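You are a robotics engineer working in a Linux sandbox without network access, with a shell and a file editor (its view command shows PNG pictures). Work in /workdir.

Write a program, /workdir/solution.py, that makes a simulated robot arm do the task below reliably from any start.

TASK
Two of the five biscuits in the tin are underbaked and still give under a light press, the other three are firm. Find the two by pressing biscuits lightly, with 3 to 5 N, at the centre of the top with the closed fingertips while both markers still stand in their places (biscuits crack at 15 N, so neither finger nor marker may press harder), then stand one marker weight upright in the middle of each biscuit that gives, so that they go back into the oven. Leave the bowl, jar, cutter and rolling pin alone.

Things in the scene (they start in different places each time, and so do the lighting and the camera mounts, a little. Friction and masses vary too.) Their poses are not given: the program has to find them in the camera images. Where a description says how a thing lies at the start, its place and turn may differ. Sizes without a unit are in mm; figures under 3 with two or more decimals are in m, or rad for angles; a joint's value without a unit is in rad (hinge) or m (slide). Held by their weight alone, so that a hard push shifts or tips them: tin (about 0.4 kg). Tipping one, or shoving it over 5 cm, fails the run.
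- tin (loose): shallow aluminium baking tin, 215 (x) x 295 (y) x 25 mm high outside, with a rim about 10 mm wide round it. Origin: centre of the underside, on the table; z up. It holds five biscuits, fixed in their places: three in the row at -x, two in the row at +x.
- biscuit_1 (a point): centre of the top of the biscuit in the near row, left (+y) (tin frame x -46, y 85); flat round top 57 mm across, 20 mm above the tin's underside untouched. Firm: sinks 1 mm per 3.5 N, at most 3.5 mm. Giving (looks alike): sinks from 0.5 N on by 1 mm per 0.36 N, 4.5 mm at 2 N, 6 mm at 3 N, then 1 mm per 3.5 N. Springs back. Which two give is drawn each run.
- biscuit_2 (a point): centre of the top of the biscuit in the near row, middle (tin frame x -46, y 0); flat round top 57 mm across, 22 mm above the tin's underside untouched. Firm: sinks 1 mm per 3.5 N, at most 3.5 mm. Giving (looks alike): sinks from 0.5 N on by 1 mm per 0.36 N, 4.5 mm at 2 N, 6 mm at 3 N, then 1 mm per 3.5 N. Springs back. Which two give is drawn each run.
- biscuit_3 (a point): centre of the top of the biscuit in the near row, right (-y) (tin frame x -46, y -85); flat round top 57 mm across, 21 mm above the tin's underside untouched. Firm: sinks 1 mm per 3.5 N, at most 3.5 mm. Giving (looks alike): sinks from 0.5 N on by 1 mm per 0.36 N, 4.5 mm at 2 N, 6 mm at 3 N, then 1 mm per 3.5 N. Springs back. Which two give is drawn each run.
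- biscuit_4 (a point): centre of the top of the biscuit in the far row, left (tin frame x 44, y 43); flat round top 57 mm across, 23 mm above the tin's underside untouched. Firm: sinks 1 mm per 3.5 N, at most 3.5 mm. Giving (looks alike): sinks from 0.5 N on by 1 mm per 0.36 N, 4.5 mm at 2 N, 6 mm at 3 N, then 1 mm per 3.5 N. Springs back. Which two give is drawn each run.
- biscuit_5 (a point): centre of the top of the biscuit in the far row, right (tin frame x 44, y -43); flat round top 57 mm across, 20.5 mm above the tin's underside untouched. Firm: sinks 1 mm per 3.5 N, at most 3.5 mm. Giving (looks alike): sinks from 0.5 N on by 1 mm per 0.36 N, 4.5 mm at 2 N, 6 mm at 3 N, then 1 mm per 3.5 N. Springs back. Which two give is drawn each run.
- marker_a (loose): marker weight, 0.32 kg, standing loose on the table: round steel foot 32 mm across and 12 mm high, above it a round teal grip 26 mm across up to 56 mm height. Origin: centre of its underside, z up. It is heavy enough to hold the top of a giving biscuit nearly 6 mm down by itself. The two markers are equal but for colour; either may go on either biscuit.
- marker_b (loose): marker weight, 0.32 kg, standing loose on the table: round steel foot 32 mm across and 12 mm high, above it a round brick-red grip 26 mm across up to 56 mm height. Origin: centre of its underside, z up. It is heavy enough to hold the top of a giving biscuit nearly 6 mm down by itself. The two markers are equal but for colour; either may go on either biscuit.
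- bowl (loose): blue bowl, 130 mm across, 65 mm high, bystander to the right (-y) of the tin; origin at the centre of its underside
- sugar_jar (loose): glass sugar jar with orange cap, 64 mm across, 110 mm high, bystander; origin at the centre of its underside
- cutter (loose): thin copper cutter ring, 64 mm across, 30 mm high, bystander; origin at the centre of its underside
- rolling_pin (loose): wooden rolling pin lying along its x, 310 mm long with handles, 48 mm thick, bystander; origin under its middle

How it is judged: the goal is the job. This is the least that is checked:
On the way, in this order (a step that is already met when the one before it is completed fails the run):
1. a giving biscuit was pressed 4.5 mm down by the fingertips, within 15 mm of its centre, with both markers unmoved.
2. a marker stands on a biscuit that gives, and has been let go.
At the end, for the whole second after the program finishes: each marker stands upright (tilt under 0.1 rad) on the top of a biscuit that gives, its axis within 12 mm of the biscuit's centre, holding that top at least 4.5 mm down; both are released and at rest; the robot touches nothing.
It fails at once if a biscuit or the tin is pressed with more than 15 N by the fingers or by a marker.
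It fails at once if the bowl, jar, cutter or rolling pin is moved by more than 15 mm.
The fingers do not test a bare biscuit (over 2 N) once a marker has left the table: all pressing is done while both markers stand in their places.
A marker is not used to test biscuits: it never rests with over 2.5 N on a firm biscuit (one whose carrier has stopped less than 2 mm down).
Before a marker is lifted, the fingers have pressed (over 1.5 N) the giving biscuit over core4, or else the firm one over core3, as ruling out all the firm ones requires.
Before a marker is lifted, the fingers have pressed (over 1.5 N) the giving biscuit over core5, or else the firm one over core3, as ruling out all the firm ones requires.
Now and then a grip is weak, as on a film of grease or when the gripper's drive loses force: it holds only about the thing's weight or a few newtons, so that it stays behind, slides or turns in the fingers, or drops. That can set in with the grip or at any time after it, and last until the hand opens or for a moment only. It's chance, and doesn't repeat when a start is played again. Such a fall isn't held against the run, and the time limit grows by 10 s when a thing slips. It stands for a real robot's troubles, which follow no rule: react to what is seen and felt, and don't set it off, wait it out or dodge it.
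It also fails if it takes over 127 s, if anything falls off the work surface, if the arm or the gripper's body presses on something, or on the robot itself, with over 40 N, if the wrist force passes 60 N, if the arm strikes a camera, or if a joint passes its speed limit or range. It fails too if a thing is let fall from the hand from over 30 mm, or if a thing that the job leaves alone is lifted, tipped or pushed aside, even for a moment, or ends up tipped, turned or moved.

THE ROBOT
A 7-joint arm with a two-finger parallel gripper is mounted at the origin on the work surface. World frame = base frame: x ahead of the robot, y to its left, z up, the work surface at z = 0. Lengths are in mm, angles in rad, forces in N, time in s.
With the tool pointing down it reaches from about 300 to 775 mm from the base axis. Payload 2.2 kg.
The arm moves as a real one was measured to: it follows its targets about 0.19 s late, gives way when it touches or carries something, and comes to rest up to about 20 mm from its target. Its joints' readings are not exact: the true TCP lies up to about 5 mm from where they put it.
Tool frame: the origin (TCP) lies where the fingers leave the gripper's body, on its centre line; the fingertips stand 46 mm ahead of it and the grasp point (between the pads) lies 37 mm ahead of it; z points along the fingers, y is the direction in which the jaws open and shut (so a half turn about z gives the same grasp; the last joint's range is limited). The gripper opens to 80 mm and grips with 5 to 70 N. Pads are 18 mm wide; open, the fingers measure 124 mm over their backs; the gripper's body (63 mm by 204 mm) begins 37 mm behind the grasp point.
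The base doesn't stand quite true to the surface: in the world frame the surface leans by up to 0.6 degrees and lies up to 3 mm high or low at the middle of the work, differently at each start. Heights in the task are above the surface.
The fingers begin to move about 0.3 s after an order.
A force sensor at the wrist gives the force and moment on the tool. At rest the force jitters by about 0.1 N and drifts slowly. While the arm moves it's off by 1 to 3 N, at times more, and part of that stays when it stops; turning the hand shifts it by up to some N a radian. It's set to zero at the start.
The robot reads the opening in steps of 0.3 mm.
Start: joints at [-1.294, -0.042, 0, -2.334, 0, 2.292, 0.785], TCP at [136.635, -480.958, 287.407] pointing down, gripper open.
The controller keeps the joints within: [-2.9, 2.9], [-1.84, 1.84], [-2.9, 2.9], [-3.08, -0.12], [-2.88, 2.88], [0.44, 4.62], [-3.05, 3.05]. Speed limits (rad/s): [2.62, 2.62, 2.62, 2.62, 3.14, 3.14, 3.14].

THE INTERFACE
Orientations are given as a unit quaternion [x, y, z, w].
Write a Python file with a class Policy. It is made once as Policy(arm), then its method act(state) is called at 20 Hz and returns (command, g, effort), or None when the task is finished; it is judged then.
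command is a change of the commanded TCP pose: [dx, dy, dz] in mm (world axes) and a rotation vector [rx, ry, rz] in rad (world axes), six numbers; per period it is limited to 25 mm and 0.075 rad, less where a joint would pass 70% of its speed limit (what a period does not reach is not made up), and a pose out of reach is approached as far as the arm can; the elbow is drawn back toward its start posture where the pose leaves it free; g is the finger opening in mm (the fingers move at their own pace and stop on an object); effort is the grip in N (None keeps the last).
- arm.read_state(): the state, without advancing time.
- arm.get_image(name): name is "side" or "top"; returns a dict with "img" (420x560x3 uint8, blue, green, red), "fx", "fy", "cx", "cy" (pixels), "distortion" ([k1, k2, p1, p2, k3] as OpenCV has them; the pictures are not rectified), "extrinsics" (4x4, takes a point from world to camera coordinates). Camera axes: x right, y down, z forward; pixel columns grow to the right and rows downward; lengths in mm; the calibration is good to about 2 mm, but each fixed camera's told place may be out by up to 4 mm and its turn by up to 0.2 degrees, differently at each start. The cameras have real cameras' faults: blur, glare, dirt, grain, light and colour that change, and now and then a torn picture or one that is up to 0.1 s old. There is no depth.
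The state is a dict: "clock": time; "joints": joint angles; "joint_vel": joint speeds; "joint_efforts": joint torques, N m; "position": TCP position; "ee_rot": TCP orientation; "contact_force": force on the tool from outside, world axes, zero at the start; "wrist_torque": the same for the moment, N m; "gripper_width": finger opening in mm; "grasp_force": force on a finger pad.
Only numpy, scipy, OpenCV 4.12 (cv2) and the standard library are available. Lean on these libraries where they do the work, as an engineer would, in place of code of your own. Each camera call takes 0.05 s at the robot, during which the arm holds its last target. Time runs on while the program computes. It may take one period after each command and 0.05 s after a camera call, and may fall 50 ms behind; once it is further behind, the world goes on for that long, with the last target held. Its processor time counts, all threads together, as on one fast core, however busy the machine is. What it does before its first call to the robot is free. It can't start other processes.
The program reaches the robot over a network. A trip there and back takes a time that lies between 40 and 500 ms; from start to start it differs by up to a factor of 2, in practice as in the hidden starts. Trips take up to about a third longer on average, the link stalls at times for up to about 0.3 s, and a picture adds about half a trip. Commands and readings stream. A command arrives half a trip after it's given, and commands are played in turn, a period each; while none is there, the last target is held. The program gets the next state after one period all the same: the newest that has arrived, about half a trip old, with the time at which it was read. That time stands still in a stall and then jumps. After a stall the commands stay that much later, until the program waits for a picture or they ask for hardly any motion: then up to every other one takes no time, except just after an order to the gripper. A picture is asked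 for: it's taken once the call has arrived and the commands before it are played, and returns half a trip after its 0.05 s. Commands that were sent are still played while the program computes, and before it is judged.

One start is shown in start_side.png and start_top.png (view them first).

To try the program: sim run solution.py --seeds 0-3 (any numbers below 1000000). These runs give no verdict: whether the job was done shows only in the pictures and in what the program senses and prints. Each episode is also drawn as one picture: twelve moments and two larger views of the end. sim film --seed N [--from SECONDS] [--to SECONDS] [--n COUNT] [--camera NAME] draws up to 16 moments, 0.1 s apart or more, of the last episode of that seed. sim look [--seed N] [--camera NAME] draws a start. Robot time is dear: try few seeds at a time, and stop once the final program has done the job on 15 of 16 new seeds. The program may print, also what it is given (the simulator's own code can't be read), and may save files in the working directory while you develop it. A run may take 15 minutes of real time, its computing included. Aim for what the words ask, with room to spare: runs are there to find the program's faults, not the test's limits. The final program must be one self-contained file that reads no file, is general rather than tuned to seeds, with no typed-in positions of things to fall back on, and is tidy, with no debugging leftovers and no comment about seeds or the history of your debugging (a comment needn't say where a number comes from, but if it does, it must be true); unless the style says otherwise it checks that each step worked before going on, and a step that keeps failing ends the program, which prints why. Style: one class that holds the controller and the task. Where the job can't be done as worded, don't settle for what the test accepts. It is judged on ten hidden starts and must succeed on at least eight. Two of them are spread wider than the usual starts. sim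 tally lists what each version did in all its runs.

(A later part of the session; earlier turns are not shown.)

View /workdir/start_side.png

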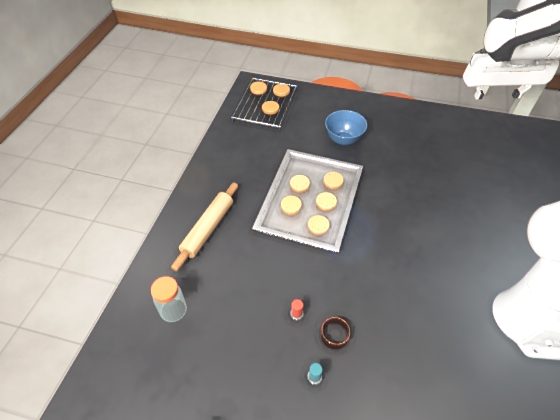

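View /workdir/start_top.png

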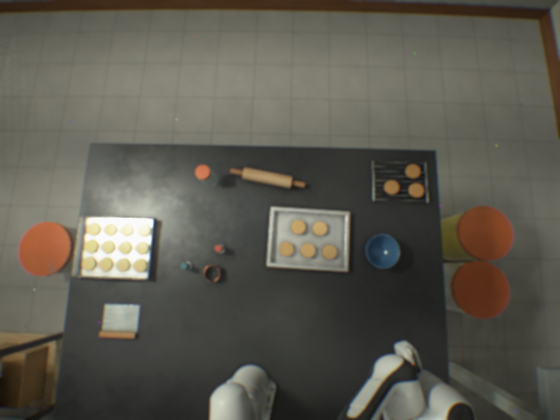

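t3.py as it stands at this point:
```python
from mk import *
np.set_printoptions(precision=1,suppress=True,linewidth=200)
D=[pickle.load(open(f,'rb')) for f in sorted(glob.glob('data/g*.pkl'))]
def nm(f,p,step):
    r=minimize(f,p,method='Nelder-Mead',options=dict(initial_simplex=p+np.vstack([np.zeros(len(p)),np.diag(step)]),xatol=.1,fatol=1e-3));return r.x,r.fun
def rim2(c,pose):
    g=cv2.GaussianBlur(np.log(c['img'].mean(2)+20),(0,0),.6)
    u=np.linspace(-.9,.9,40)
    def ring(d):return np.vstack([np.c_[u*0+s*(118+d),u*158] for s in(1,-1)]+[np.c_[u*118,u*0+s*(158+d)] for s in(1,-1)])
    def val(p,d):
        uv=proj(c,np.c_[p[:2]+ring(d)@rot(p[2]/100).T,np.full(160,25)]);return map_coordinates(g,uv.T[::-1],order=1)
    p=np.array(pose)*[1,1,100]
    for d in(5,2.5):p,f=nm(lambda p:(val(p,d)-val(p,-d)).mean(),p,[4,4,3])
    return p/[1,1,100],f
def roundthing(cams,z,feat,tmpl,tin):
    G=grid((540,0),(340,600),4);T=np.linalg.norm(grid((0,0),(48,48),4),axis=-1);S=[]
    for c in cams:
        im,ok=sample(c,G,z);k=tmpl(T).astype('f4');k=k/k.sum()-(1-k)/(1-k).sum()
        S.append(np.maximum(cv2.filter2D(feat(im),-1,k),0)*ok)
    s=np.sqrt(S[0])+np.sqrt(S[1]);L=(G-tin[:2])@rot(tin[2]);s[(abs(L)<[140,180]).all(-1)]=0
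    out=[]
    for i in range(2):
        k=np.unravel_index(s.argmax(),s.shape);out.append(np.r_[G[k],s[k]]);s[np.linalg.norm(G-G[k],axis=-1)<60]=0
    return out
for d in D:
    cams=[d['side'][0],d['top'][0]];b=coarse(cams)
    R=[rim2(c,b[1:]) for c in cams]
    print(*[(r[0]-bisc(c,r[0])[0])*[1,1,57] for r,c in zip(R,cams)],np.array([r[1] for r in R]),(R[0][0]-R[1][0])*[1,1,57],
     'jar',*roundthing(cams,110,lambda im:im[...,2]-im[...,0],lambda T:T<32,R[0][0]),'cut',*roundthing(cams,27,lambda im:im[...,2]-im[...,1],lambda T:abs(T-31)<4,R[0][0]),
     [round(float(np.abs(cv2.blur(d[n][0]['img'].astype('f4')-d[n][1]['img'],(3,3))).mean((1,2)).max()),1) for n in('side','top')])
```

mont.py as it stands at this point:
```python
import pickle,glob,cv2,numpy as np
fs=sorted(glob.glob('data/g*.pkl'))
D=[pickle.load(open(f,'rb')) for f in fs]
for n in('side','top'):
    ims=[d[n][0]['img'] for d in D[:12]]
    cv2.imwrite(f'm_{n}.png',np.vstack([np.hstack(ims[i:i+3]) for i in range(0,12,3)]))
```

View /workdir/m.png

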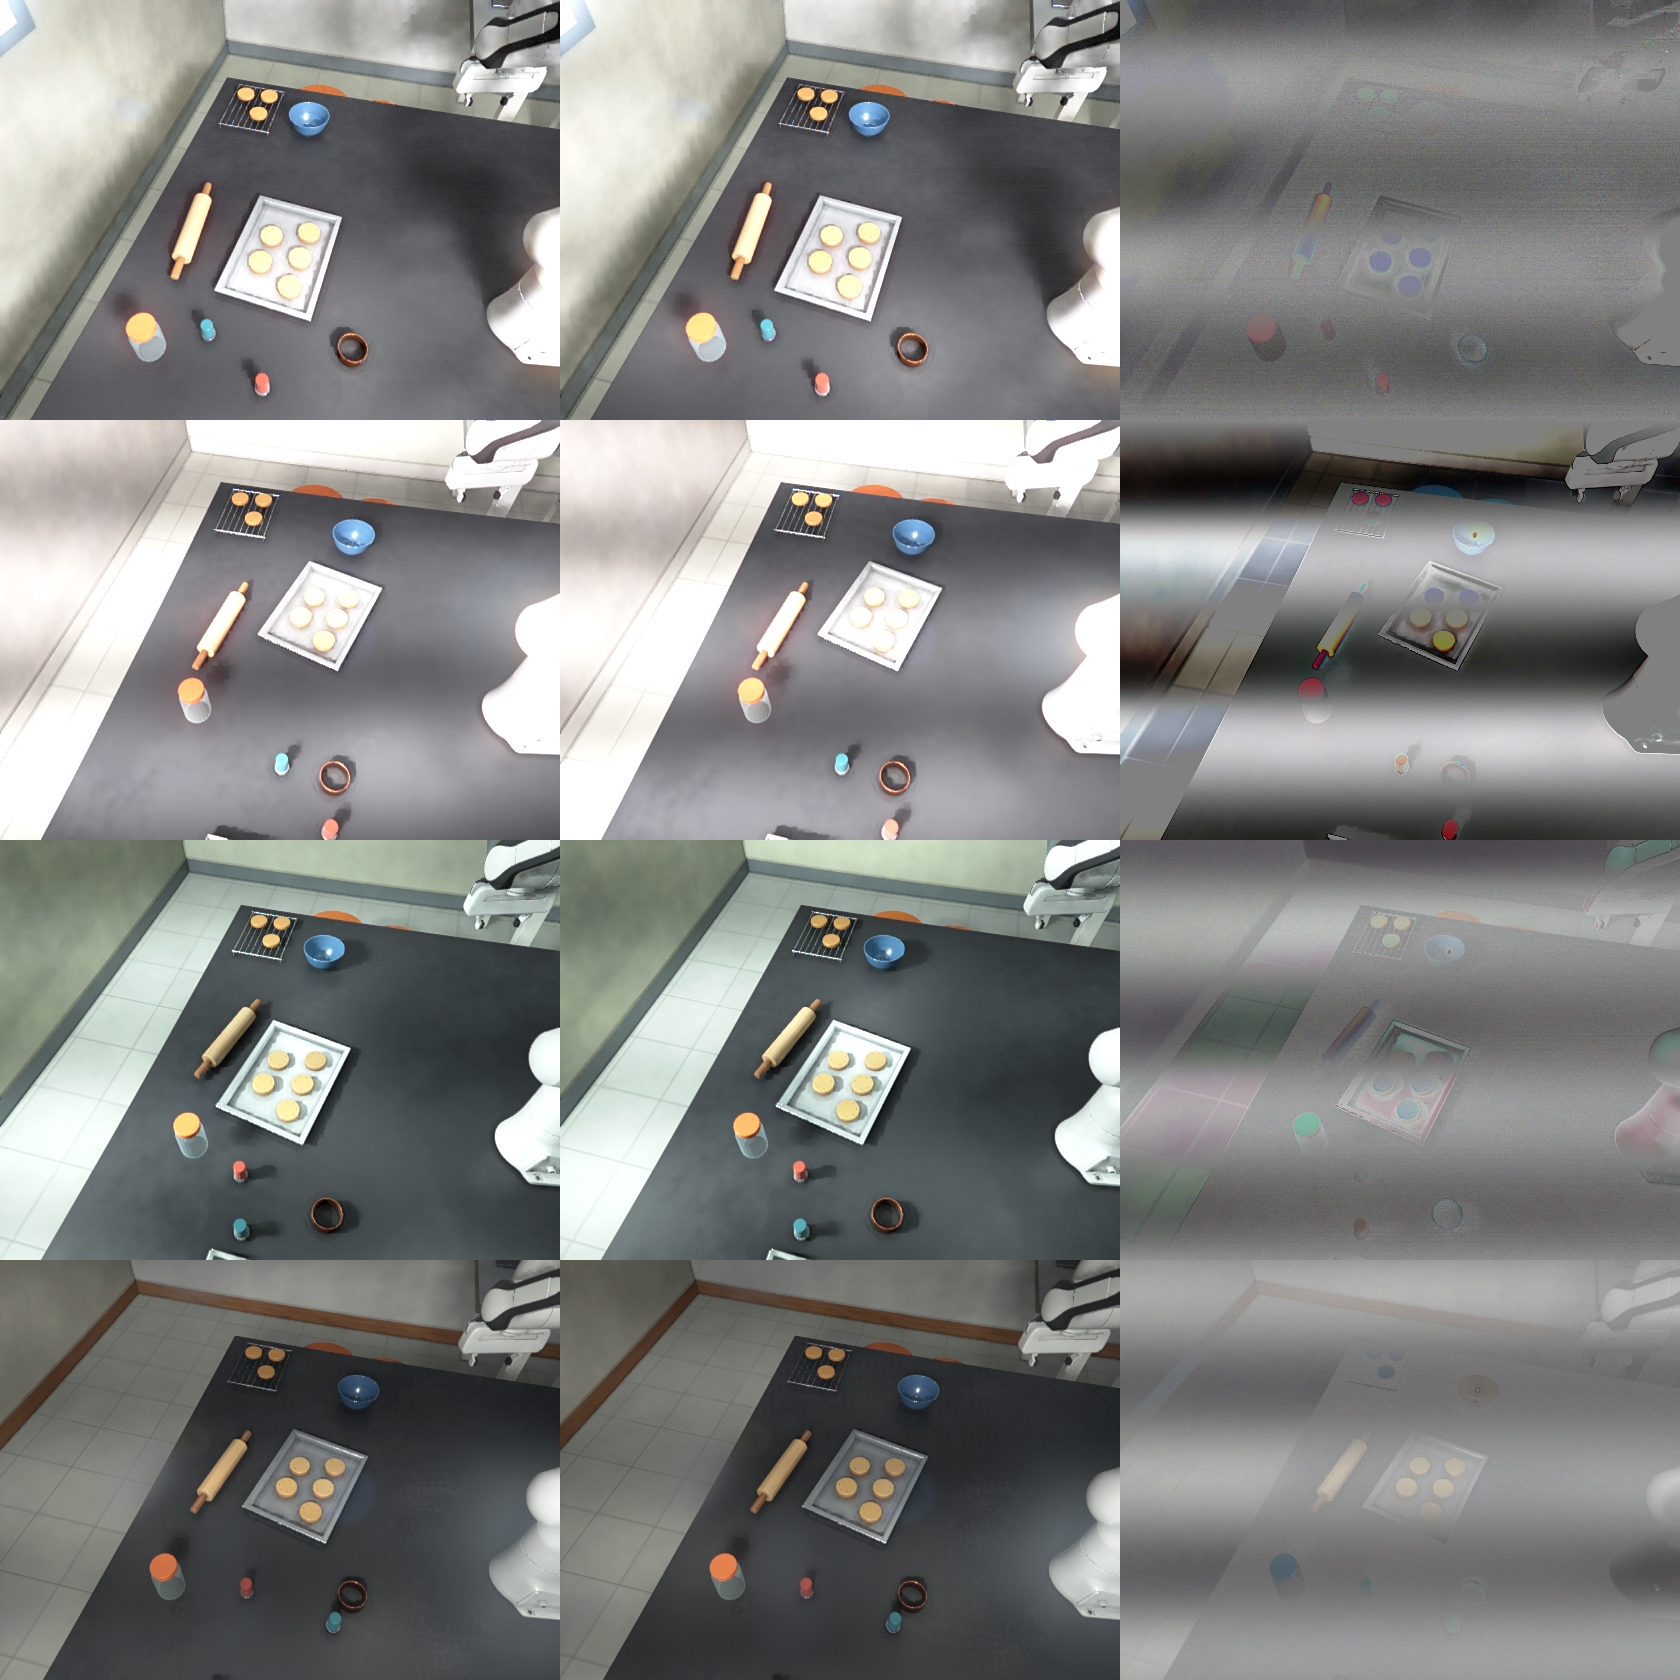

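```bash
cd /workdir; cat > solution.py <<'E'
"""Find the two giving biscuits by touch and stand a marker weight on each.

Lengths are in mm, angles in rad, forces in N. The point that is steered is the
"tip", midway between the fingertips. The task is a generator that yields one
command per control period.
"""
from itertools import permutations

import cv2
import numpy as np
from scipy.ndimage import map_coordinates
from scipy.optimize import minimize
from scipy.spatial import ConvexHull
from scipy.spatial.transform import Rotation

PERIOD = 0.05
UP = np.array([0.0, 0.0, 1.0])

# Tin, in its own frame.
BISCUITS = np.array([[-46, 85, 20], [-46, 0, 22], [-46, -85, 21], [44, 43, 23], [44, -43, 20.5]])
BISCUIT_RADIUS = 28.5
RIM_HALF = np.array([118.0, 158.0])     # outer edge of the rim
RIM_HEIGHT = 25.0
FLOOR_HEIGHT = 4.0
PRESS_ORDER = (2, 4, 1, 3, 0)

# Markers.
COLOURS = ("teal", "red")
GRIP_RADIUS, FOOT_RADIUS, FOOT_HEIGHT, MARKER_HEIGHT = 13.0, 16.0, 12.0, 56.0
MARKER_WEIGHT = 3.1

# Bystanders as coloured rings: BGR weights, inner and outer radius, height, and
# how many of the best matches are kept clear of.
BYSTANDERS = (
    ((-1, 0, 1), 0, 32, 110, 2),        # jar cap
    ((0, -1, 1), 27, 35, 30, 3),        # cutter
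    ((1, 0, -1), 0, 65, 65, 1),         # bowl
)

# Hand.
FINGER_LENGTH, FINGER_THICKNESS, FINGER_HALF_WIDTH = 46.0, 22.0, 11.0
BODY_HALF = np.array([32.0, 102.0])
OPENING, GRIP_EFFORT = 64.0, 50.0
GRASP_HEIGHT = 26.0                     # tip above the marker's underside
SAG_OUT, SAG_DOWN = 6.0, 8.0            # what joint friction takes off a vertical move
ARM_STIFFNESS = 0.8                     # N per mm of command against a hard stop

# Touch.
PRESS_FORCE, SEAT_FORCE = 4.0, 3.4
CREEP_SPEED = 4.0
SINK_FIRM, SINK_GIVING = 2.6, 6.3       # from first touch to PRESS_FORCE
CENTRED, ACCEPTED = 4.0, 8.0            # marker to biscuit centre: aim, and final check


class StepFailed(Exception):
    """A step kept failing; the message says why."""


class Policy:
    def __init__(self, arm):
        self.arm = arm
        self.state = None
        self.history = []               # (clock, tip, vertical force), one per fresh state
        self.stale = 0                  # periods since the last fresh state
        self.target = None              # commanded tip position
        self.yaw = None                 # commanded heading of the tool's x axis
        self.opening = 0.0
        self.trip = 0.4                 # network round trip
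        self.camera_shift = {"side": np.zeros(3), "top": np.zeros(3)}
        self.side_eye = None
        self.tin = None                 # x, y, yaw
        self.surface = 0.0              # height of the table as the arm reads it
        self.bystanders = []            # (xy, radius, height)
        self.markers = {}               # colour -> centre of the underside
        self.task = self._run()

    def act(self, state):
        self.state = state
        self.stale += 1
        if not self.history or state["clock"] > self.history[-1][0]:
            self.history.append((state["clock"], self._tip(), state["contact_force"][2]))
            self.stale = 0
        try:
            return next(self.task, None)
        except StepFailed as failure:
            print(f"Stopped at {state['clock']:.0f} s: {failure}")
            return None

    # ------------------------------------------------------------------ task

    def _run(self):
        self.target = self._tip()
        x_axis = Rotation.from_quat(self.state["ee_rot"]).apply([1, 0, 0])
        self.yaw = np.arctan2(x_axis[1], x_axis[0])
        yield from self._wait(PERIOD)
        self._first_survey()
        giving = yield from self._find_giving()
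        for _ in range(6):
            jobs = self._plan(giving)
            if not jobs:
                print(f"Done: markers stand on biscuits {[i + 1 for i in giving]}")
                return
            for colour, biscuit in jobs:
                if not ((yield from self._pick(colour)) and (yield from self._place(colour, biscuit))):
                    break
            yield from self._survey()
        raise StepFailed("the markers could not be stood on the biscuits that give")

    def _find_giving(self):
        """Press biscuits until two have given; return their indices."""
        giving, levels = [], []
        for _ in range(2):
            for i in PRESS_ORDER:
                if i in giving:
                    continue
                gives, top = yield from self._test(i, doubt=2.5 if levels else 7.0)
                levels.append(top - BISCUITS[i, 2])
                self.surface = np.median(levels)
                if gives:
                    giving.append(i)
                if len(giving) == 2:
                    return giving
        raise StepFailed(f"only {len(giving)} biscuits gave under two rounds of pressing")

    def _test(self, i, doubt):
        """Press one biscuit; return whether it gives and the height of its top."""
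        top = self._biscuit(i) + self.surface * UP
        yield from self._travel(top[:2], self._free_yaw(top - SINK_GIVING * UP, 0.0))
        for _ in range(3):
            yield from self._lower(top[2] + doubt + 4)
            yield from self._align(top[:2], 4.0)
            depth, force = yield from self._lean(top, doubt, PRESS_FORCE)
            bottom = self._tip()
            # Some mm above the lowest point a giving biscuit still pushes back,
            # while a firm one has hardly been touched.
            support = force[(depth > 2.2) & (depth < 4.6)]
            support = support.mean() if len(support) else np.nan
            off_centre = np.linalg.norm(bottom[:2] - top[:2])
            print(f"biscuit {i + 1}: pressed with {force[-5:].mean():.1f} N, "
                  f"{support:.1f} N on the way, {off_centre:.1f} mm off centre")
            yield from self._raise(top[2] + 18)
            if abs(support - 0.95) > 0.2 and off_centre < 8:
                gives = support > 0.95
                return gives, bottom[2] + (SINK_GIVING if gives else SINK_FIRM)
        raise StepFailed(f"biscuit {i + 1} gave no clear reading")

    def _plan(self, giving):
        """The (colour, biscuit) moves still to make, in the order that carries lowest."""
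        def distance(colour, i):
            return np.linalg.norm(self.markers[colour][:2] - self._biscuit(i)[:2])

        def cost(jobs):
            places, total = dict(self.markers), 0.0
            for colour, i in jobs:
                start, goal = places.pop(colour), self._biscuit(i)
                total += distance(colour, i) + 10 * self._safe_height(start, goal, GRASP_HEIGHT, places)
                if any(np.linalg.norm(p[:2] - goal[:2]) < 45 for p in places.values()):
                    total += 1e4
                places[colour] = goal
            return total

        plans = [[job for job in zip(colours, order) if distance(*job) > ACCEPTED]
                 for colours in permutations(COLOURS) for order in permutations(giving)]
        return min(plans, key=cost)

    def _pick(self, colour):
        """Grip a marker and lift it; False if it did not come along."""
        grasp = self.markers[colour] + (self.surface + GRASP_HEIGHT) * UP
        self.opening = OPENING
        yield from self._travel(grasp[:2], self._free_yaw(grasp, OPENING, colour))
        del self.markers[colour]
        yield from self._lower(grasp[2] + MARKER_HEIGHT - GRASP_HEIGHT + 8)
        yield from self._align(grasp[:2], 5.0)
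        if not (yield from self._guarded_lower(grasp, 25.0, 4.0)):
            print(f"{colour} marker: the fingers met something on the way down")
            return False
        yield from self._align(grasp[:2], 2.0)
        self.hang = GRASP_HEIGHT + self._tip()[2] - grasp[2]
        unloaded = self._force(0.8)
        yield from self._fingers(0.0)
        if not self._holding():
            print(f"{colour} marker: the fingers closed to {self.state['gripper_width']:.0f} mm")
            return False
        yield from self._raise(self._tip()[2] + 18)
        yield from self._settle()
        weight = unloaded - self._force(0.3)
        print(f"{colour} marker: gripped, weighs {weight:.1f} N")
        if weight < MARKER_WEIGHT / 2 or not self._holding():
            yield from self._guarded_lower(grasp, 20.0, 3.0)
            return False
        return True

    def _place(self, colour, i):
        """Carry the held marker to a biscuit and let it go there; False if it was lost."""
        top = self._biscuit(i)
        aim = top[:2].copy()
        level = top[2] + self.surface
        yield from self._travel(aim, self._free_yaw(top + (self.surface + 18) * UP, OPENING), self.hang)
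        yield from self._settle()
        for _ in range(4):
            if not self._holding():
                print(f"{colour} marker: lost on the way")
                return False
            if not (yield from self._guarded_lower(np.r_[aim, level + self.hang + 8], 15.0, 1.8)):
                yield from self._settle()
                self.hang = self._tip()[2] - level + SINK_GIVING
                print(f"{colour} marker: has slid down in the fingers")
                yield from self._raise(level + self.hang + 15)
                yield from self._settle()
                continue
            yield from self._settle()
            seen = self._held_marker(colour, self._tip()[2] - self.hang - self.surface)
            if seen is not None:
                aim = self._tip()[:2] + top[:2] - seen
            yield from self._align(aim, 2.5)
            if not self._holding():
                continue
            yield from self._lean(np.r_[aim, level + self.hang], 4.0, SEAT_FORCE)
            self.hang = self._tip()[2] - level + SINK_GIVING
            seen = self._held_marker(colour, top[2] - SINK_GIVING)
            miss = np.zeros(2) if seen is None else top[:2] - seen
            print(f"{colour} marker: set down " + ("unseen" if seen is None else f"{np.linalg.norm(miss):.1f} mm off centre"))
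            if np.linalg.norm(miss) < CENTRED:
                break
            aim = self._tip()[:2] + miss
            yield from self._raise(level + self.hang + 15)
            yield from self._align(aim, 2.5)
        else:
            yield from self._lean(np.r_[aim, level + self.hang], 4.0, SEAT_FORCE)
        yield from self._fingers(OPENING)
        self.markers[colour] = top - SINK_GIVING * UP
        yield from self._raise(level + MARKER_HEIGHT + 12)
        return True

    def _survey(self):
        """Let go, move the arm out of both cameras' way and find tin and markers again."""
        if self.opening < OPENING:
            yield from self._fingers(OPENING)
        yield from self._raise(self.surface + 125)
        bearing = np.arctan2(self.tin[1], self.tin[0]) - 0.6
        yield from self._glide(np.array([450 * np.cos(bearing), 450 * np.sin(bearing), 160.0]), 1.2)
        yield from self._settle()
        for _ in range(3):
            views = self._views(2)
            self.tin = self._fit_tin(views[0], self.tin)
            if self._locate_markers(views):
                return
        raise StepFailed("a marker cannot be seen standing")

    # ---------------------------------------------------------------- motion

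    def _tip(self):
        return self.state["position"] + Rotation.from_quat(self.state["ee_rot"]).apply(FINGER_LENGTH * UP)

    def _recent(self, seconds):
        return [h for h in self.history[-60:] if h[0] >= self.history[-1][0] - seconds]

    def _force(self, seconds):
        return np.mean([h[2] for h in self._recent(seconds)])

    def _holding(self):
        return abs(self.state["gripper_width"] - 2 * GRIP_RADIUS) < 7

    def _step(self, move, turn=0.0):
        self.target = self.target + move
        self.yaw += turn
        yield np.r_[move, 0.0, 0.0, turn], self.opening, GRIP_EFFORT

    def _wait(self, seconds):
        end = self.state["clock"] + seconds
        while self.state["clock"] < end:
            yield from self._step(np.zeros(3))

    def _settle(self):
        """Wait until the commands sent have been played and the arm is still."""
        yield from self._wait(self.trip + 0.25)
        for _ in range(30):
            tips = [h[1] for h in self._recent(0.16)]
            if len(tips) > 1 and np.ptp(tips, axis=0).max() < 0.3:
                return
            yield from self._step(np.zeros(3))

    def _glide(self, goal, yaw=None):
        """Move the command smoothly along a straight line."""
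        move = goal - self.target
        turn = 0.0 if yaw is None else yaw - self.yaw
        length = np.linalg.norm(move)
        duration = max(0.1 + np.sqrt(length) / 11, length / 250, abs(turn) / 0.85)
        phase = np.linspace(0, np.pi, int(duration / PERIOD) + 2)
        for share in np.diff(-np.cos(phase)) / 2:
            yield from self._step(share * move, share * turn)

    def _outward(self):
        return np.r_[self.target[:2], 0.0] / np.linalg.norm(self.target[:2])

    def _raise(self, z):
        """Go straight up until the tip is at least at z."""
        if self.target[2] < z + SAG_DOWN:
            goal = np.r_[self.target[:2], z + SAG_DOWN]
            yield from self._glide(goal - self._reverse(sinking=False))

    def _lower(self, z):
        yield from self._glide(np.r_[self.target[:2], z] + self._reverse(sinking=True))

    def _reverse(self, sinking):
        """Friction holds a sinking tip inward of its command: the amount to add or take back."""
        changed, self.sinking = sinking != self.sinking, sinking
        return changed * SAG_OUT * self._outward()

    def _travel(self, xy, yaw, hang=0.0):
        """Go to a point above xy, over everything on the way, with `hang` of load below the tip."""
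        z = self.surface + self._safe_height(self.target, xy, hang, self.markers)
        yield from self._raise(z)
        self.sinking = False
        yield from self._glide(np.r_[xy, z + SAG_DOWN], yaw)

    def _align(self, xy, tolerance):
        """Take out the error with which the arm has come to rest."""
        yield from self._settle()
        for _ in range(3):
            error = xy - self._tip()[:2]
            if np.linalg.norm(error) < tolerance:
                return
            yield from self._glide(self.target + np.r_[error, 0.0])
            yield from self._settle()

    def _sink(self, xy, speed):
        """One period of going down while steering the tip over xy; holds still in a stall."""
        velocity = np.r_[np.clip(0.6 * (xy - self._tip()[:2]), -4, 4), -speed]
        yield from self._step(velocity * PERIOD * (self.stale < 2))

    def _guarded_lower(self, goal, speed, limit):
        """Go down from rest to goal; False if stopped by more than `limit` of force."""
        free = self._force(0.3)
        yield from self._glide(self.target + self._reverse(sinking=True))
        while self.target[2] > goal[2]:
            if self._force(0.12) - free > limit:
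                return False
            yield from self._sink(goal[:2], speed)
        yield from self._settle()
        return self._force(0.2) - free < limit

    def _lean(self, contact, doubt, wanted):
        """Creep down onto a point, its height known to `doubt`, and stay at the wanted force.

        Returns the samples taken: height above the final one, and force.
        """
        first = len(self.history) - len(self._recent(0.5))

        def samples():
            z, force = np.array([(h[1][2], h[2]) for h in self.history[first:]]).T
            free = (z > contact[2] + doubt - 1) | (np.arange(len(z)) < 16)
            return z, force - np.median(force[free])

        # The commands still on their way will add this much force.
        in_flight = ARM_STIFFNESS * CREEP_SPEED * (self.trip + 0.15)
        while (force := samples()[1][-3:].mean()) < wanted - in_flight:
            if self._tip()[2] < contact[2] - doubt - SINK_GIVING - 4:
                raise StepFailed("felt nothing where a biscuit should be")
            yield from self._sink(contact[:2] if force < 1 else self._tip()[:2], CREEP_SPEED)
        for _ in range(4):
            yield from self._settle()
            lack = wanted - samples()[1][-5:].mean()
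            if lack < 0.5:
                break
            yield from self._glide(self.target - lack / ARM_STIFFNESS * UP)
        z, force = samples()
        return z - z[-1], force

    def _fingers(self, opening):
        """Order the fingers and wait until they have stopped."""
        self.opening = opening
        yield from self._wait(self.trip + 0.55)
        for _ in range(12):
            width = self.state["gripper_width"]
            yield from self._wait(0.12)
            if abs(self.state["gripper_width"] - width) < 0.5:
                return

    # -------------------------------------------------------------- geometry

    @staticmethod
    def _turned(points, angle):
        c, s = np.cos(angle), np.sin(angle)
        return points @ np.array([[c, s], [-s, c]])

    def _biscuit(self, i):
        return np.r_[self.tin[:2] + self._turned(BISCUITS[i, :2], self.tin[2]), BISCUITS[i, 2]]

    @staticmethod
    def _outline(half):
        """Points along the four sides of a centred rectangle."""
        along = np.linspace(-0.9, 0.9, 40)
        sides = [np.c_[np.full(40, s), along] for s in (1, -1)]
        return np.vstack(sides + [side[:, ::-1] for side in sides]) * half

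    def _obstacles(self, markers):
        return self.bystanders + [(p[:2], FOOT_RADIUS, p[2] + MARKER_HEIGHT) for p in markers.values()]

    def _safe_height(self, start, goal, hang, markers):
        """Lowest tip height above the table at which hand and load pass from start to goal."""
        line = np.linspace(start[:2], goal[:2], 60)
        reach = 32.0 if hang else self.opening / 2 + FINGER_THICKNESS + 12
        z = RIM_HEIGHT + hang
        for xy, radius, height in self._obstacles(markers):
            gap = np.linalg.norm(line - xy, axis=1).min() - radius
            if gap < reach:
                z = max(z, height + hang)
            elif gap < 60:
                z = max(z, height)
            elif gap < BODY_HALF[1] + 20:
                z = max(z, height - FINGER_LENGTH)
        return z + 15

    def _free_yaw(self, tip, opening, taking=None):
        """A heading that keeps the hand clear at `tip`, jaws square to the side camera if it can."""
        rim = self.tin[:2] + self._turned(self._outline(RIM_HALF - 5), self.tin[2])
        obstacles = self._obstacles({c: p for c, p in self.markers.items() if c != taking})
        obstacles += [(xy, 5.0, RIM_HEIGHT) for xy in rim]
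        xy, radius, height = (np.array(column) for column in zip(*obstacles))
        fingers = np.array([FINGER_HALF_WIDTH, opening / 2 + FINGER_THICKNESS])
        sight = self.side_eye - tip
        square = np.arctan2(sight[1], sight[0])

        def merit(yaw):
            local = abs(self._turned(xy - tip[:2], -yaw))
            clearance = 20.0
            for half, underside in ((fingers, tip[2]), (BODY_HALF, tip[2] + FINGER_LENGTH)):
                gaps = np.linalg.norm(np.maximum(local - half, 0), axis=1) - radius
                clearance = gaps[height + self.surface > underside - 8].min(initial=clearance)
            return clearance - 4 * abs(yaw - square)

        return max(np.arange(0.0, 3.0, 0.1), key=merit)

    # ---------------------------------------------------------------- vision

    def _view(self, name, shots):
        """The median of some pictures, with the camera's place corrected."""
        pictures = [self.arm.get_image(name) for _ in range(shots)]
        view = dict(pictures[0], img=np.median([p["img"] for p in pictures], axis=0).astype(np.float32))
        view["R"] = np.array(view["extrinsics"])[:3, :3]
        view["eye"] = -view["R"].T @ np.array(view["extrinsics"])[:3, 3] + self.camera_shift[name]
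        return view

    def _views(self, shots):
        return [self._view(name, shots) for name in ("side", "top")]

    @staticmethod
    def _project(view, points):
        local = (points - view["eye"]) @ view["R"].T
        plane = local[..., :2] / local[..., 2:]
        k1, k2, _, _, k3 = view["distortion"]
        r2 = (plane ** 2).sum(-1, keepdims=True)
        return plane * (1 + r2 * (k1 + r2 * (k2 + r2 * k3))) * [view["fx"], view["fy"]] + [view["cx"], view["cy"]]

    @staticmethod
    def _grid(low, high, step):
        return np.dstack(np.meshgrid(*(np.arange(a, b + step / 2, step) for a, b in zip(low, high)), indexing="ij"))

    def _work_area(self, step):
        return self._grid((150, -560), (920, 560), step)

    def _rectify(self, view, grid, z):
        """The picture as it falls on a level grid, and where the grid is in view."""
        pixels = self._project(view, np.dstack([grid, np.full(grid.shape[:2], z)])).astype(np.float32)
        inside = ((pixels > 0) & (pixels < np.array(view["img"].shape[1::-1]) - 1)).all(-1)
        return cv2.remap(view["img"], pixels, None, cv2.INTER_LINEAR, borderMode=cv2.BORDER_REPLICATE), inside

    @staticmethod
    def _minimise(cost, start, steps):
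        simplex = start + np.vstack([np.zeros(len(steps)), np.diag(steps)])
        result = minimize(cost, start, method="Nelder-Mead",
                          options={"initial_simplex": simplex, "xatol": 0.1, "fatol": 1e-3})
        return result.x, result.fun

    def _first_survey(self):
        """Find tin, markers and bystanders, and make the two cameras agree on the tin."""
        for _ in range(3):
            self.camera_shift = {"side": np.zeros(3), "top": np.zeros(3)}
            began = self.arm.read_state()["clock"]
            views = self._views(3)
            self.trip = np.clip(((self.arm.read_state()["clock"] - began) / 6 - 0.05) / 1.5, 0.05, 0.6)
            guess, match = self._search_tin(views)
            side, top = (self._fit_tin(view, guess) for view in views)
            if match < 0.6 or np.linalg.norm(side[:2] - top[:2]) > 22:
                continue
            self.tin = np.r_[(side[:2] + top[:2]) / 2, side[2]]
            for name, view, pose in zip(("side", "top"), views, (side, top)):
                self.camera_shift[name] = np.r_[self.tin[:2] - pose[:2], 0.0]
                view["eye"] += self.camera_shift[name]
            self.side_eye = views[0]["eye"]
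            if self._locate_markers(views):
                self._locate_bystanders(views)
                return
        raise StepFailed("the tin and both markers could not be found in the pictures")

    def _search_tin(self, views):
        """Rough tin pose and its score, from a bright rectangle with five yellow discs."""
        def detail(image):
            image = image.astype(np.float32)
            return image - cv2.GaussianBlur(image, (0, 0), 4)

        grid, patch = self._work_area(5), self._grid((-200, -200), (200, 200), 5)
        bright = yellow = 0
        for view in views:
            image, _ = self._rectify(view, grid, RIM_HEIGHT)
            grey = image.mean(2) + 20
            bright += detail(np.log(grey))
            yellow += detail((image[..., 2] - image[..., 0]) / grey)
        best = (None, -np.inf)
        for yaw in np.radians(np.arange(-180, 180, 5)):
            local = self._turned(patch, -yaw)
            box = (abs(local) < RIM_HALF).all(-1)
            discs = np.linalg.norm(local[:, :, None] - BISCUITS[:, :2], axis=-1).min(-1) < BISCUIT_RADIUS
            score = sum(cv2.matchTemplate(image, detail(shape), cv2.TM_CCOEFF_NORMED)
                        for image, shape in ((bright, box), (yellow, discs)))
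            if score.max() > best[1]:
                corner = grid[np.unravel_index(score.argmax(), score.shape)]
                best = (np.r_[corner - patch[0, 0], yaw], score.max())
        return best

    def _fit_tin(self, view, pose):
        """Refine the tin's pose on the outer edge of its rim."""
        grey = cv2.GaussianBlur(np.log(view["img"].mean(2) + 20), (0, 0), 0.6)
        scale = np.array([1, 1, 100.0])

        def brightness(p, margin):
            xy = p[:2] + self._turned(self._outline(RIM_HALF + margin), p[2] / scale[2])
            pixels = self._project(view, np.c_[xy, np.full(len(xy), RIM_HEIGHT)])
            return map_coordinates(grey, pixels.T[::-1], order=1, mode="nearest").mean()

        pose = pose * scale
        for margin in (5.0, 2.5):
            pose, _ = self._minimise(lambda p: brightness(p, margin) - brightness(p, -margin), pose, [4, 4, 3])
        return pose / scale

    def _locate_bystanders(self, views):
        grid = self._work_area(4)
        in_tin = (abs(self._turned(grid - self.tin[:2], -self.tin[2])) < RIM_HALF + 15).all(-1)
        for weights, inner, outer, height, count in BYSTANDERS:
            half = 4 * (outer // 4 + 4)
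            radii = np.linalg.norm(self._grid((-half, -half), (half, half), 4), axis=-1)
            ring = ((radii >= inner) & (radii < outer)).astype(np.float32)
            kernel = ring / ring.sum() - (1 - ring) / (1 - ring).sum()
            score = 0
            for view in views:
                image, inside = self._rectify(view, grid, height)
                score += np.sqrt(np.maximum(cv2.filter2D(image @ np.float32(weights), -1, kernel), 0)) * inside
            score[in_tin] = 0
            for xy, _, _ in self._obstacles(self.markers):
                score[np.linalg.norm(grid - xy, axis=-1) < outer + 22] = 0
            for _ in range(count):
                xy = grid[np.unravel_index(score.argmax(), score.shape)]
                self.bystanders.append((xy, outer, height))
                score[np.linalg.norm(grid - xy, axis=-1) < 2 * outer] = 0

    @staticmethod
    def _tint(image, colour):
        """How much each pixel has of a marker's colour, as against blue, orange and grey."""
        b, g, r = np.moveaxis(image, -1, 0)
        if colour == "teal":
            return np.minimum(g, b + 0.5 * (g - r)) - r - 0.5 * np.maximum(b - g, 0)
        return r - g - 0.8 * np.maximum(g - b, 0)

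    def _spot(self, views, colour):
        """Where the cameras see a marker-sized patch of the colour."""
        grid, score = self._work_area(3), 0
        disc = cv2.getStructuringElement(cv2.MORPH_ELLIPSE, (15, 15))
        for view in views:
            image, inside = self._rectify(view, grid, 42.0)
            tint = cv2.GaussianBlur(self._tint(image, colour), (0, 0), 1.5)
            small = np.minimum(cv2.morphologyEx(tint, cv2.MORPH_TOPHAT, disc), tint + 10)
            score += np.sqrt(np.maximum(small, 0)) * inside
        score = cv2.GaussianBlur(score, (0, 0), 1.5)
        return grid[np.unravel_index(score.argmax(), score.shape)]

    def _outside(self, view, corners, pixels):
        """How far pixels lie outside the silhouette of a convex body; negative within."""
        edges = ConvexHull(self._project(view, corners)).equations
        return (pixels @ edges[:, :2].T + edges[:, 2]).max(-1)

    def _fit_grip(self, view, colour, base, hidden_by=()):
        """Slide a standing marker's silhouette, level, onto its colour; return base and match."""
        angles = np.linspace(0, 2 * np.pi, 16, endpoint=False)
        circle = GRIP_RADIUS * np.c_[np.cos(angles), np.sin(angles), np.zeros(16)]
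        grip = np.vstack([circle + FOOT_HEIGHT * UP, circle + MARKER_HEIGHT * UP])
        centre = np.round(self._project(view, base + grip.mean(0)))
        half = round(42 * view["fx"] / np.linalg.norm(base - view["eye"]))
        pixels = self._grid(centre - half, centre + half, 1).reshape(-1, 2)
        pixels = pixels[((pixels >= 0) & (pixels < view["img"].shape[1::-1])).all(1)]
        for corners in hidden_by:
            pixels = pixels[self._outside(view, corners, pixels) > 2]
        if len(pixels) < 100:
            return base, 0.0
        tint = np.maximum(self._tint(view["img"][tuple(pixels.astype(int).T[::-1])], colour), -10)

        def mismatch(xy):
            shape = -np.tanh(self._outside(view, np.r_[xy, base[2]] + grip, pixels) / 1.2)
            return -np.corrcoef(shape, tint)[0, 1] if shape.max() > 0 and tint.std() > 0 else 0.0

        xy, cost = self._minimise(mismatch, base[:2], [4, 4])
        return np.r_[xy, base[2]], -cost

    def _support(self, xy):
        """Height of what a marker standing at xy rests on."""
        local = self._turned(xy - self.tin[:2], -self.tin[2])
        distances = np.linalg.norm(local - BISCUITS[:, :2], axis=1)
        if distances.min() < BISCUIT_RADIUS:
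            return BISCUITS[distances.argmin(), 2] - SINK_GIVING
        return FLOOR_HEIGHT if (abs(local) < RIM_HALF).all() else 0.0

    def _locate_markers(self, views):
        """Find both markers, by the sharper side camera where it can; False if one is missing."""
        for colour in COLOURS:
            xy = self._spot(views, colour)
            for view in views:
                base = np.r_[xy, 0.0]
                for _ in range(2):
                    base, match = self._fit_grip(view, colour, np.r_[base[:2], self._support(base[:2])])
                if match > 0.7:
                    break
            else:
                return False
            self.markers[colour] = base
            print(f"{colour} marker: seen at {np.round(base, 1)}, match {match:.2f}")
        return True

    def _held_marker(self, colour, z):
        """Where the side camera sees the held marker, its underside being at z; None if unclear."""
        tip = self._tip() - self.surface * UP
        square = np.array([[1, 1], [1, -1], [-1, 1], [-1, -1]])
        footprint = tip[:2] + self._turned(square * BODY_HALF, self.yaw)
        body = np.vstack([np.c_[footprint, np.full(4, tip[2] + FINGER_LENGTH + h)] for h in (0, 60)])
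        base, match = self._fit_grip(self._view("side", 1), colour, np.r_[tip[:2], z], [body])
        return base[:2] if match > 0.6 and np.linalg.norm(base[:2] - tip[:2]) < 20 else None
E
sed -i 's/        self.opening = 0.0$/        self.sinking = False            # whether the last vertical move went down\n        self.opening = 0.0\n        self.hang = GRASP_HEIGHT        # tip above the underside of the held marker/' solution.py
cat > logger.py <<'E'

import pickle,builtins
_P=Policy
class Policy(_P):
    def __init__(s,arm):
        super().__init__(arm);s.L=[];s.V=[];s.H=[];s.key=None
        global print
        print=lambda *a:builtins.print('%5.1f'%s.state['clock'],*a)
    def _view(s,name,shots):
        v=super()._view(name,shots);s.V.append((s.state['clock'],name,dict(v,img=v['img'].astype('u1'))))
        if s.key is None:s.key=int(v['extrinsics'][0][3]*100)
        return v
    def _fit_grip(s,view,colour,base,hidden_by=(),*a,**k):
        r=super()._fit_grip(view,colour,base,hidden_by,*a,**k)
        if len(hidden_by):
            s.H.append((len(s.V)-1,colour,base,hidden_by,r));print('   held',np.round(r[0]-base,1),round(r[1],2),'hang %.1f'%s.hang)
        return r
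    def _plan(s,g):
        r=super()._plan(g)
        print('   plan',r,'dist',[round(min(np.linalg.norm(p[:2]-s._biscuit(i)[:2]) for i in g),1).item() for p in s.markers.values()],'trip %.2f surf %.1f'%(s.trip,s.surface));return r
    def act(s,st):
        r=super().act(st)
        s.L.append((st,s.target.copy(),s._tip(),s.opening))
        if r is None:
            pickle.dump(dict(L=s.L,V=s.V,H=s.H,tin=s.tin,by=s.bystanders),open('data/r%d.pkl'%s.key,'wb'));print('key',s.key)
        return r
E
cat > go.sh <<'E'
cat solution.py logger.py $2 > dev.py; sim run dev.py --seeds $1
E
cat > off.py <<'E'
import pickle,glob,time,numpy as np,cv2
from solution import *
class Arm:
    def __init__(s,d):s.d=d;s.n=0
    def get_image(s,n):s.n+=1;return s.d[n][s.n%2]
    def read_state(s):return{'clock':s.n*.5}
o=[]
for f in sorted(glob.glob('data/g*.pkl')):
    d=pickle.load(open(f,'rb'));p=Policy(Arm(d));t=time.process_time();p._first_survey()
    print(f,np.round(p.tin,2),'%.2f'%(time.process_time()-t),[round(p._free_yaw(m+26*UP,64,c),1).item() for c,m in p.markers.items()])
    v=p._view('side',1);im=v['img'].astype('u1');a=np.linspace(0,6.3,30)
    for xy,r,h in p._obstacles(p.markers)+[(p._biscuit(i)[:2],28.5,21) for i in range(5)]:
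        cv2.polylines(im,[(p._project(v,np.c_[xy+r*np.c_[np.cos(a),np.sin(a)],a*0+h])*16).astype('i4')],1,(0,255,0),1,cv2.LINE_AA,4)
    o.append(im[50:,100:450])
cv2.imwrite('m.png',np.vstack([np.hstack(o[i:i+4]) for i in range(0,12,4)]))
E
python3 off.py
```

View /workdir/m.png

```text
teal marker: seen at [563.1  92.    0. ], match 0.94
red marker: seen at [417.8 203.4   0. ], match 0.97
data/g00_63875.pkl [ 6.3105e+02 -1.5546e+02  2.7000e-01] 0.47 [1.8, 2.2]
teal marker: seen at [572.6 243.6   0. ], match 0.99
red marker: seen at [522.2 206.    0. ], match 0.99
data/g01_26587.pkl [ 4.6247e+02 -1.1037e+02 -2.9000e-01] 0.46 [1.3, 1.3]
teal marker: seen at [562.3 259.1   0. ], match 0.98
red marker: seen at [520.7 192.7   0. ], match 0.99
data/g02_62147.pkl [ 4.5285e+02 -2.3723e+02 -2.5000e-01] 0.46 [1.9, 1.8]
teal marker: seen at [523.4 298.5   0. ], match 0.98
red marker: seen at [554.1 195.8   0. ], match 0.99
data/g03_79872.pkl [ 6.4079e+02 -1.0332e+02  5.0000e-02] 0.46 [1.9, 1.9]
teal marker: seen at [569.7 334.6   0. ], match 0.97
red marker: seen at [621.9 283.    0. ], match 0.85
data/g04_18113.pkl [ 5.0231e+02 -3.6450e+01 -1.3000e-01] 0.46 [2.1, 2.2]
teal marker: seen at [569.7 322.7   0. ], match 0.96
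red marker: seen at [429.7 212.    0. ], match 0.98
data/g05_66246.pkl [ 5.4992e+02 -1.3410e+01 -2.5000e-01] 0.44 [2.0, 0.9]
teal marker: seen at [674.7 209.9   0. ], match 0.98
red marker: seen at [528.8 290.9   0. ], match 0.97
data/g06_42837.pkl [ 5.6499e+02 -3.5140e+01 -8.0000e-02] 0.39 [2.9, 1.9]
teal marker: seen at [648.4 259.9   0. ], match 0.99
red marker: seen at [533.6 258.4   0. ], match 0.95
data/g07_68035.pkl [ 5.4498e+02 -1.2425e+02 -1.6000e-01] 0.40 [2.2, 1.9]
teal marker: seen at [564.9 183.8   0. ], match 0.98
red marker: seen at [399.6 210.9   0. ], match 0.99
data/g08_13539.pkl [ 5.8018e+02 -4.5560e+01  1.7000e-01] 0.38 [1.8, 0.8]
teal marker: seen at [635.9 272.2   0. ], match 0.95
red marker: seen at [469.3 319.4   0. ], match 0.98
data/g09_5271.pkl [ 4.9883e+02 -5.6960e+01  1.7000e-01] 0.38 [2.1, 1.4]
teal marker: seen at [610.9 210.1   0. ], match 0.95
red marker: seen at [488.4 194.4   0. ], match 0.98
data/g10_62223.pkl [ 5.2946e+02 -2.4730e+01 -1.4000e-01] 0.38 [2.0, 1.7]
teal marker: seen at [506.  243.4   0. ], match 0.98
teal marker: seen at [506.  243.4   0. ], match 0.98
teal marker: seen at [506.  243.4   0. ], match 0.98
Traceback (most recent call last):
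  File "/workdir/off.py", line 9, in <module>
    d=pickle.load(open(f,'rb'));p=Policy(Arm(d));t=time.process_time();p._first_survey()
                                                                       ~~~~~~~~~~~~~~~^^
  File "/workdir/solution.py", line 497, in _first_survey
    raise StepFailed("the tin and both markers could not be found in the pictures")
solution.StepFailed: the tin and both markers could not be found in the pictures
```

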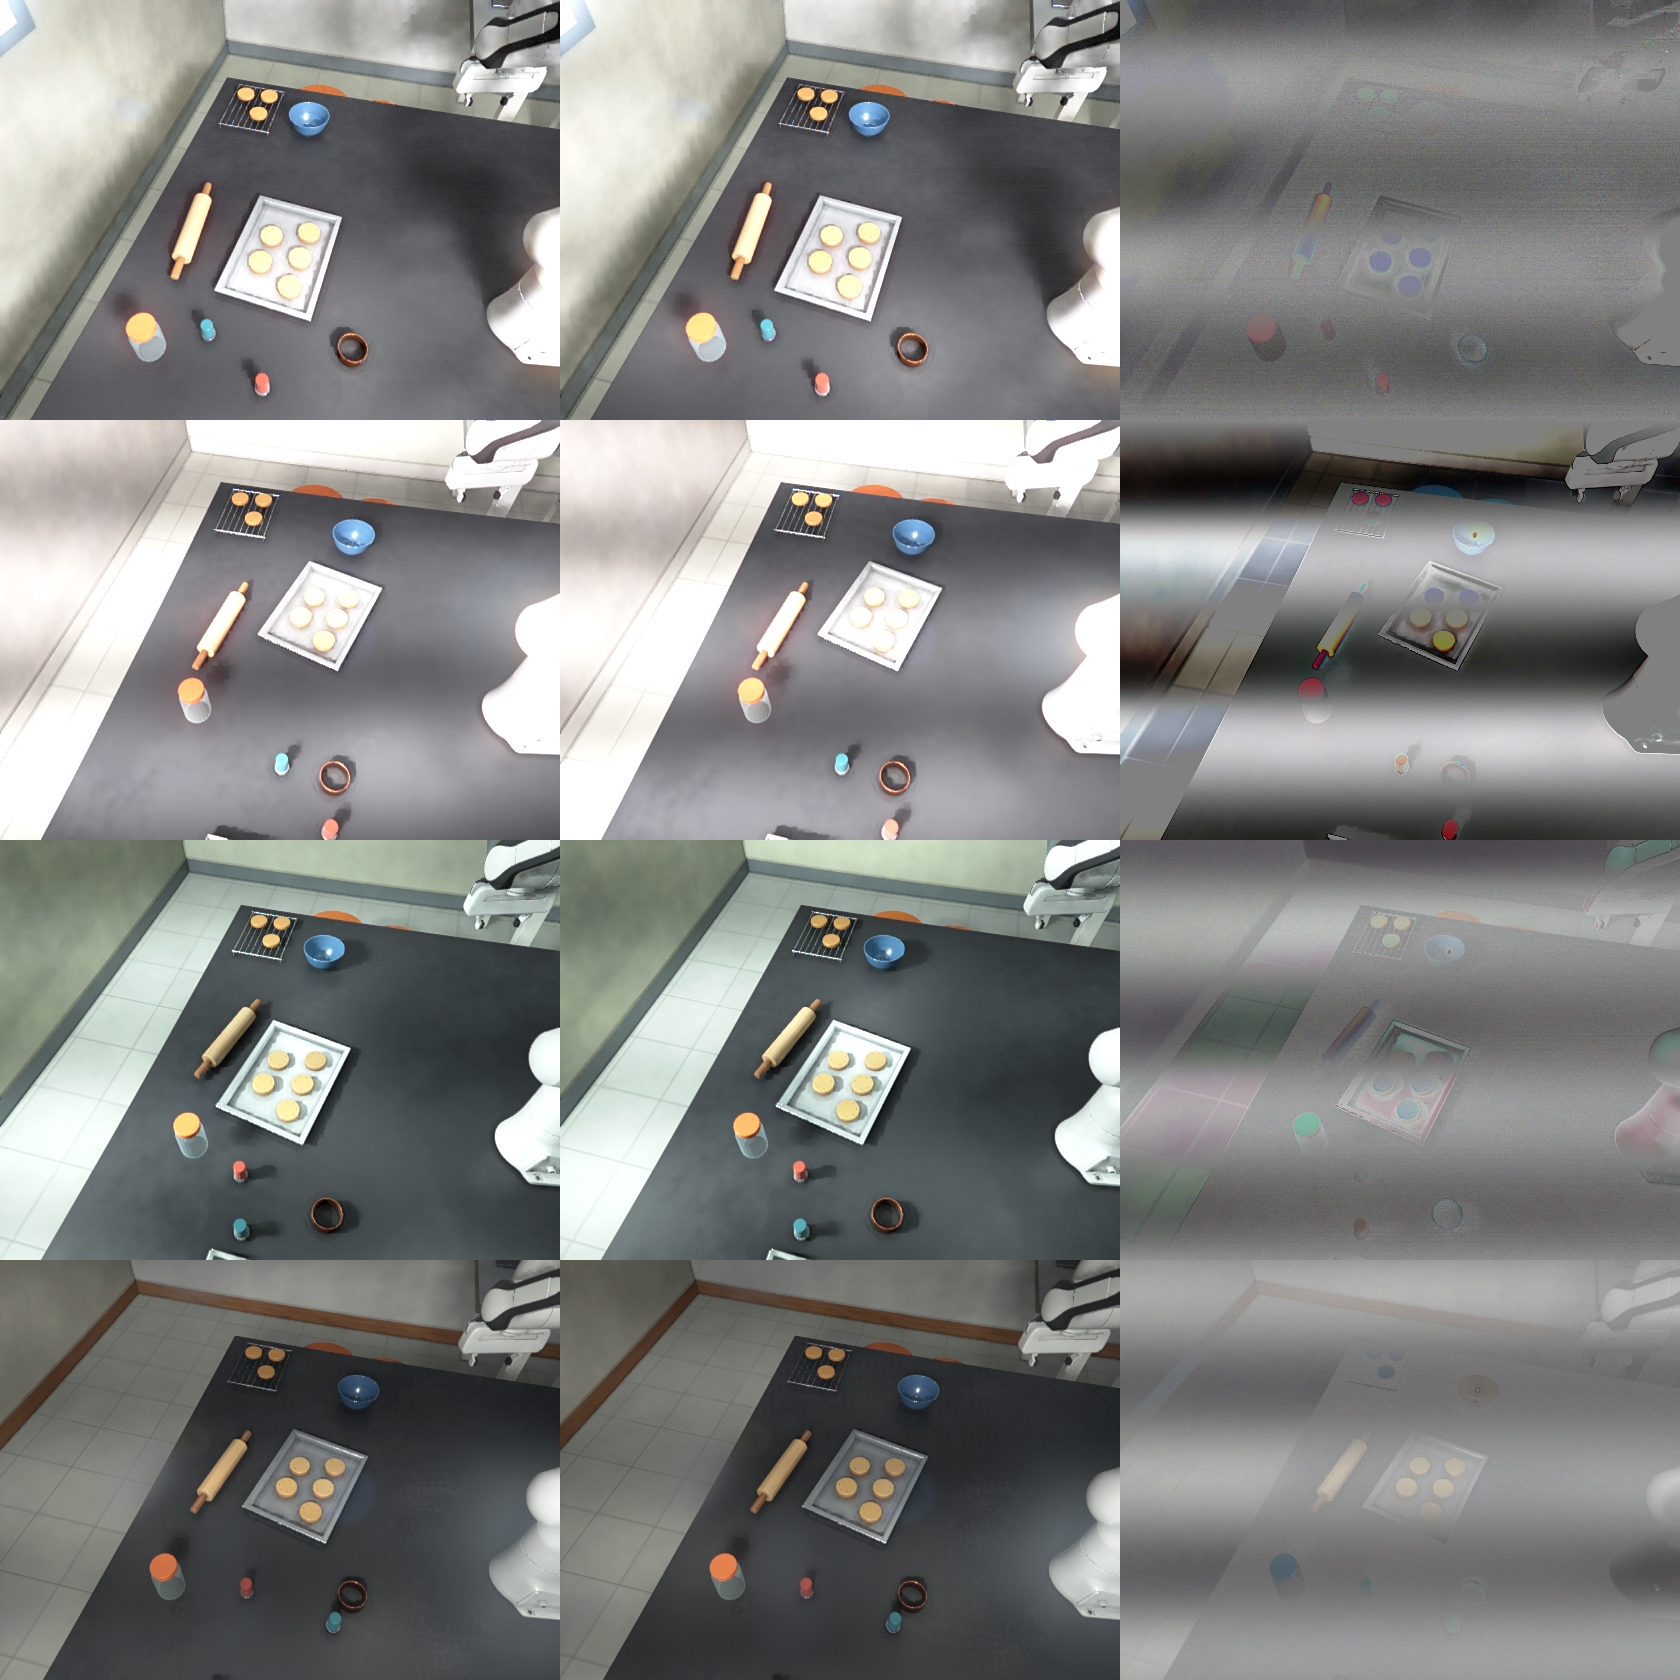

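```bash
cd /workdir; python3 - <<'E'
s=open('solution.py').read()
s=s.replace('''    def _spot(self, views, colour):
        """Where the cameras see a marker-sized patch of the colour."""''','''    def _spots(self, views, colour):
        """The places where the cameras best see a marker-sized patch of the colour, with scores."""''')
s=s.replace('''        return grid[np.unravel_index(score.argmax(), score.shape)]

    def _outside''','''        for _ in range(4):
            xy = grid[np.unravel_index(score.argmax(), score.shape)]
            yield xy, score.max()
            score[np.linalg.norm(grid - xy, axis=-1) < 40] = 0

    def _outside''')
open('solution.py','w').write(s)
E
cat > t4.py <<'E'
import pickle,glob
from solution import *
class Arm:
    def __init__(s,d):s.d=d;s.n=0
    def get_image(s,n):s.n+=1;return s.d[n][s.n%2]
for f in sorted(glob.glob('data/g*.pkl'))[8:]:
    p=Policy(Arm(pickle.load(open(f,'rb'))));V=p._views(3)
    for c in COLOURS:
        print(f,c,*[(xy.astype(int).tolist(),round(float(s),1),[round(float(p._fit_grip(v,c,np.r_[xy,0.])[1]),2) for v in V]) for xy,s in p._spots(V,c)])
E
python3 t4.py
```

```text
data/g08_13539.pkl teal ([564, 187], 13.5, [0.98, 0.96]) ([582, -86], 7.4, [0.48, 0.41]) ([579, -35], 7.4, [0.54, 0.46]) ([567, 13], 7.3, [0.54, 0.45])
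data/g08_13539.pkl red ([399, 220], 15.4, [0.99, 0.97]) ([318, 232], 8.5, [0.36, 0.6]) ([309, 175], 7.7, [0.38, 0.42]) ([816, -14], 7.3, [0.66, 0.66])
data/g09_5271.pkl teal ([636, 271], 15.5, [0.95, 0.91]) ([405, -560], 7.2, [0.54, 0.61]) ([444, 298], 6.9, [0.45, 0.61]) ([828, -533], 5.8, [0.36, 0.41])
data/g09_5271.pkl red ([468, 319], 15.3, [0.99, 0.82]) ([378, 247], 10.1, [0.49, 0.49]) ([426, 271], 9.5, [0.46, 0.53]) ([789, 64], 9.3, [0.71, 0.31])
data/g10_62223.pkl teal ([612, 211], 11.7, [0.95, 0.85]) ([537, -8], 8.5, [0.5, 0.45]) ([516, -59], 7.9, [0.48, 0.49]) ([528, 31], 7.4, [0.48, 0.48])
data/g10_62223.pkl red ([486, 199], 16.5, [0.98, 0.95]) ([759, 79], 7.8, [0.72, 0.71]) ([747, -173], 7.4, [0.79, 0.56]) ([372, 265], 6.9, [0.44, 0.5])
data/g11_51398.pkl teal ([507, 244], 12.8, [0.98, 0.91]) ([492, -152], 6.1, [0.46, 0.44]) ([414, -89], 5.4, [0.45, 0.27]) ([396, -536], 5.4, [0.56, 0.58])
data/g11_51398.pkl red ([714, -212], 7.3, [0.44, 0.59]) ([726, 142], 7.1, [0.24, 0.32]) ([396, 223], 6.6, [0.34, 0.41]) ([372, 271], 6.6, [0.41, 0.45])
data/g12_11183.pkl teal ([579, 367], 14.5, [0.93, 0.89]) ([543, -515], 7.2, [0.7, 0.53]) ([585, 22], 6.7, [0.42, 0.62]) ([570, -59], 6.0, [0.48, 0.57])
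data/g12_11183.pkl red ([618, 253], 18.1, [0.96, 0.96]) ([750, 202], 9.3, [0.46, 0.27]) ([801, 19], 8.0, [0.67, 0.69]) ([390, 277], 7.5, [0.41, 0.4])
data/g13_81351.pkl teal ([405, 235], 13.2, [0.96, 0.92]) ([522, -167], 6.7, [0.51, 0.43]) ([540, -83], 6.5, [0.66, 0.4]) ([537, -125], 5.2, [0.49, 0.4])
data/g13_81351.pkl red ([612, 208], 16.3, [0.99, 0.97]) ([789, 16], 8.4, [0.66, 0.68]) ([744, -233], 8.2, [0.78, 0.69]) ([369, 136], 7.8, [0.39, 0.47])
```

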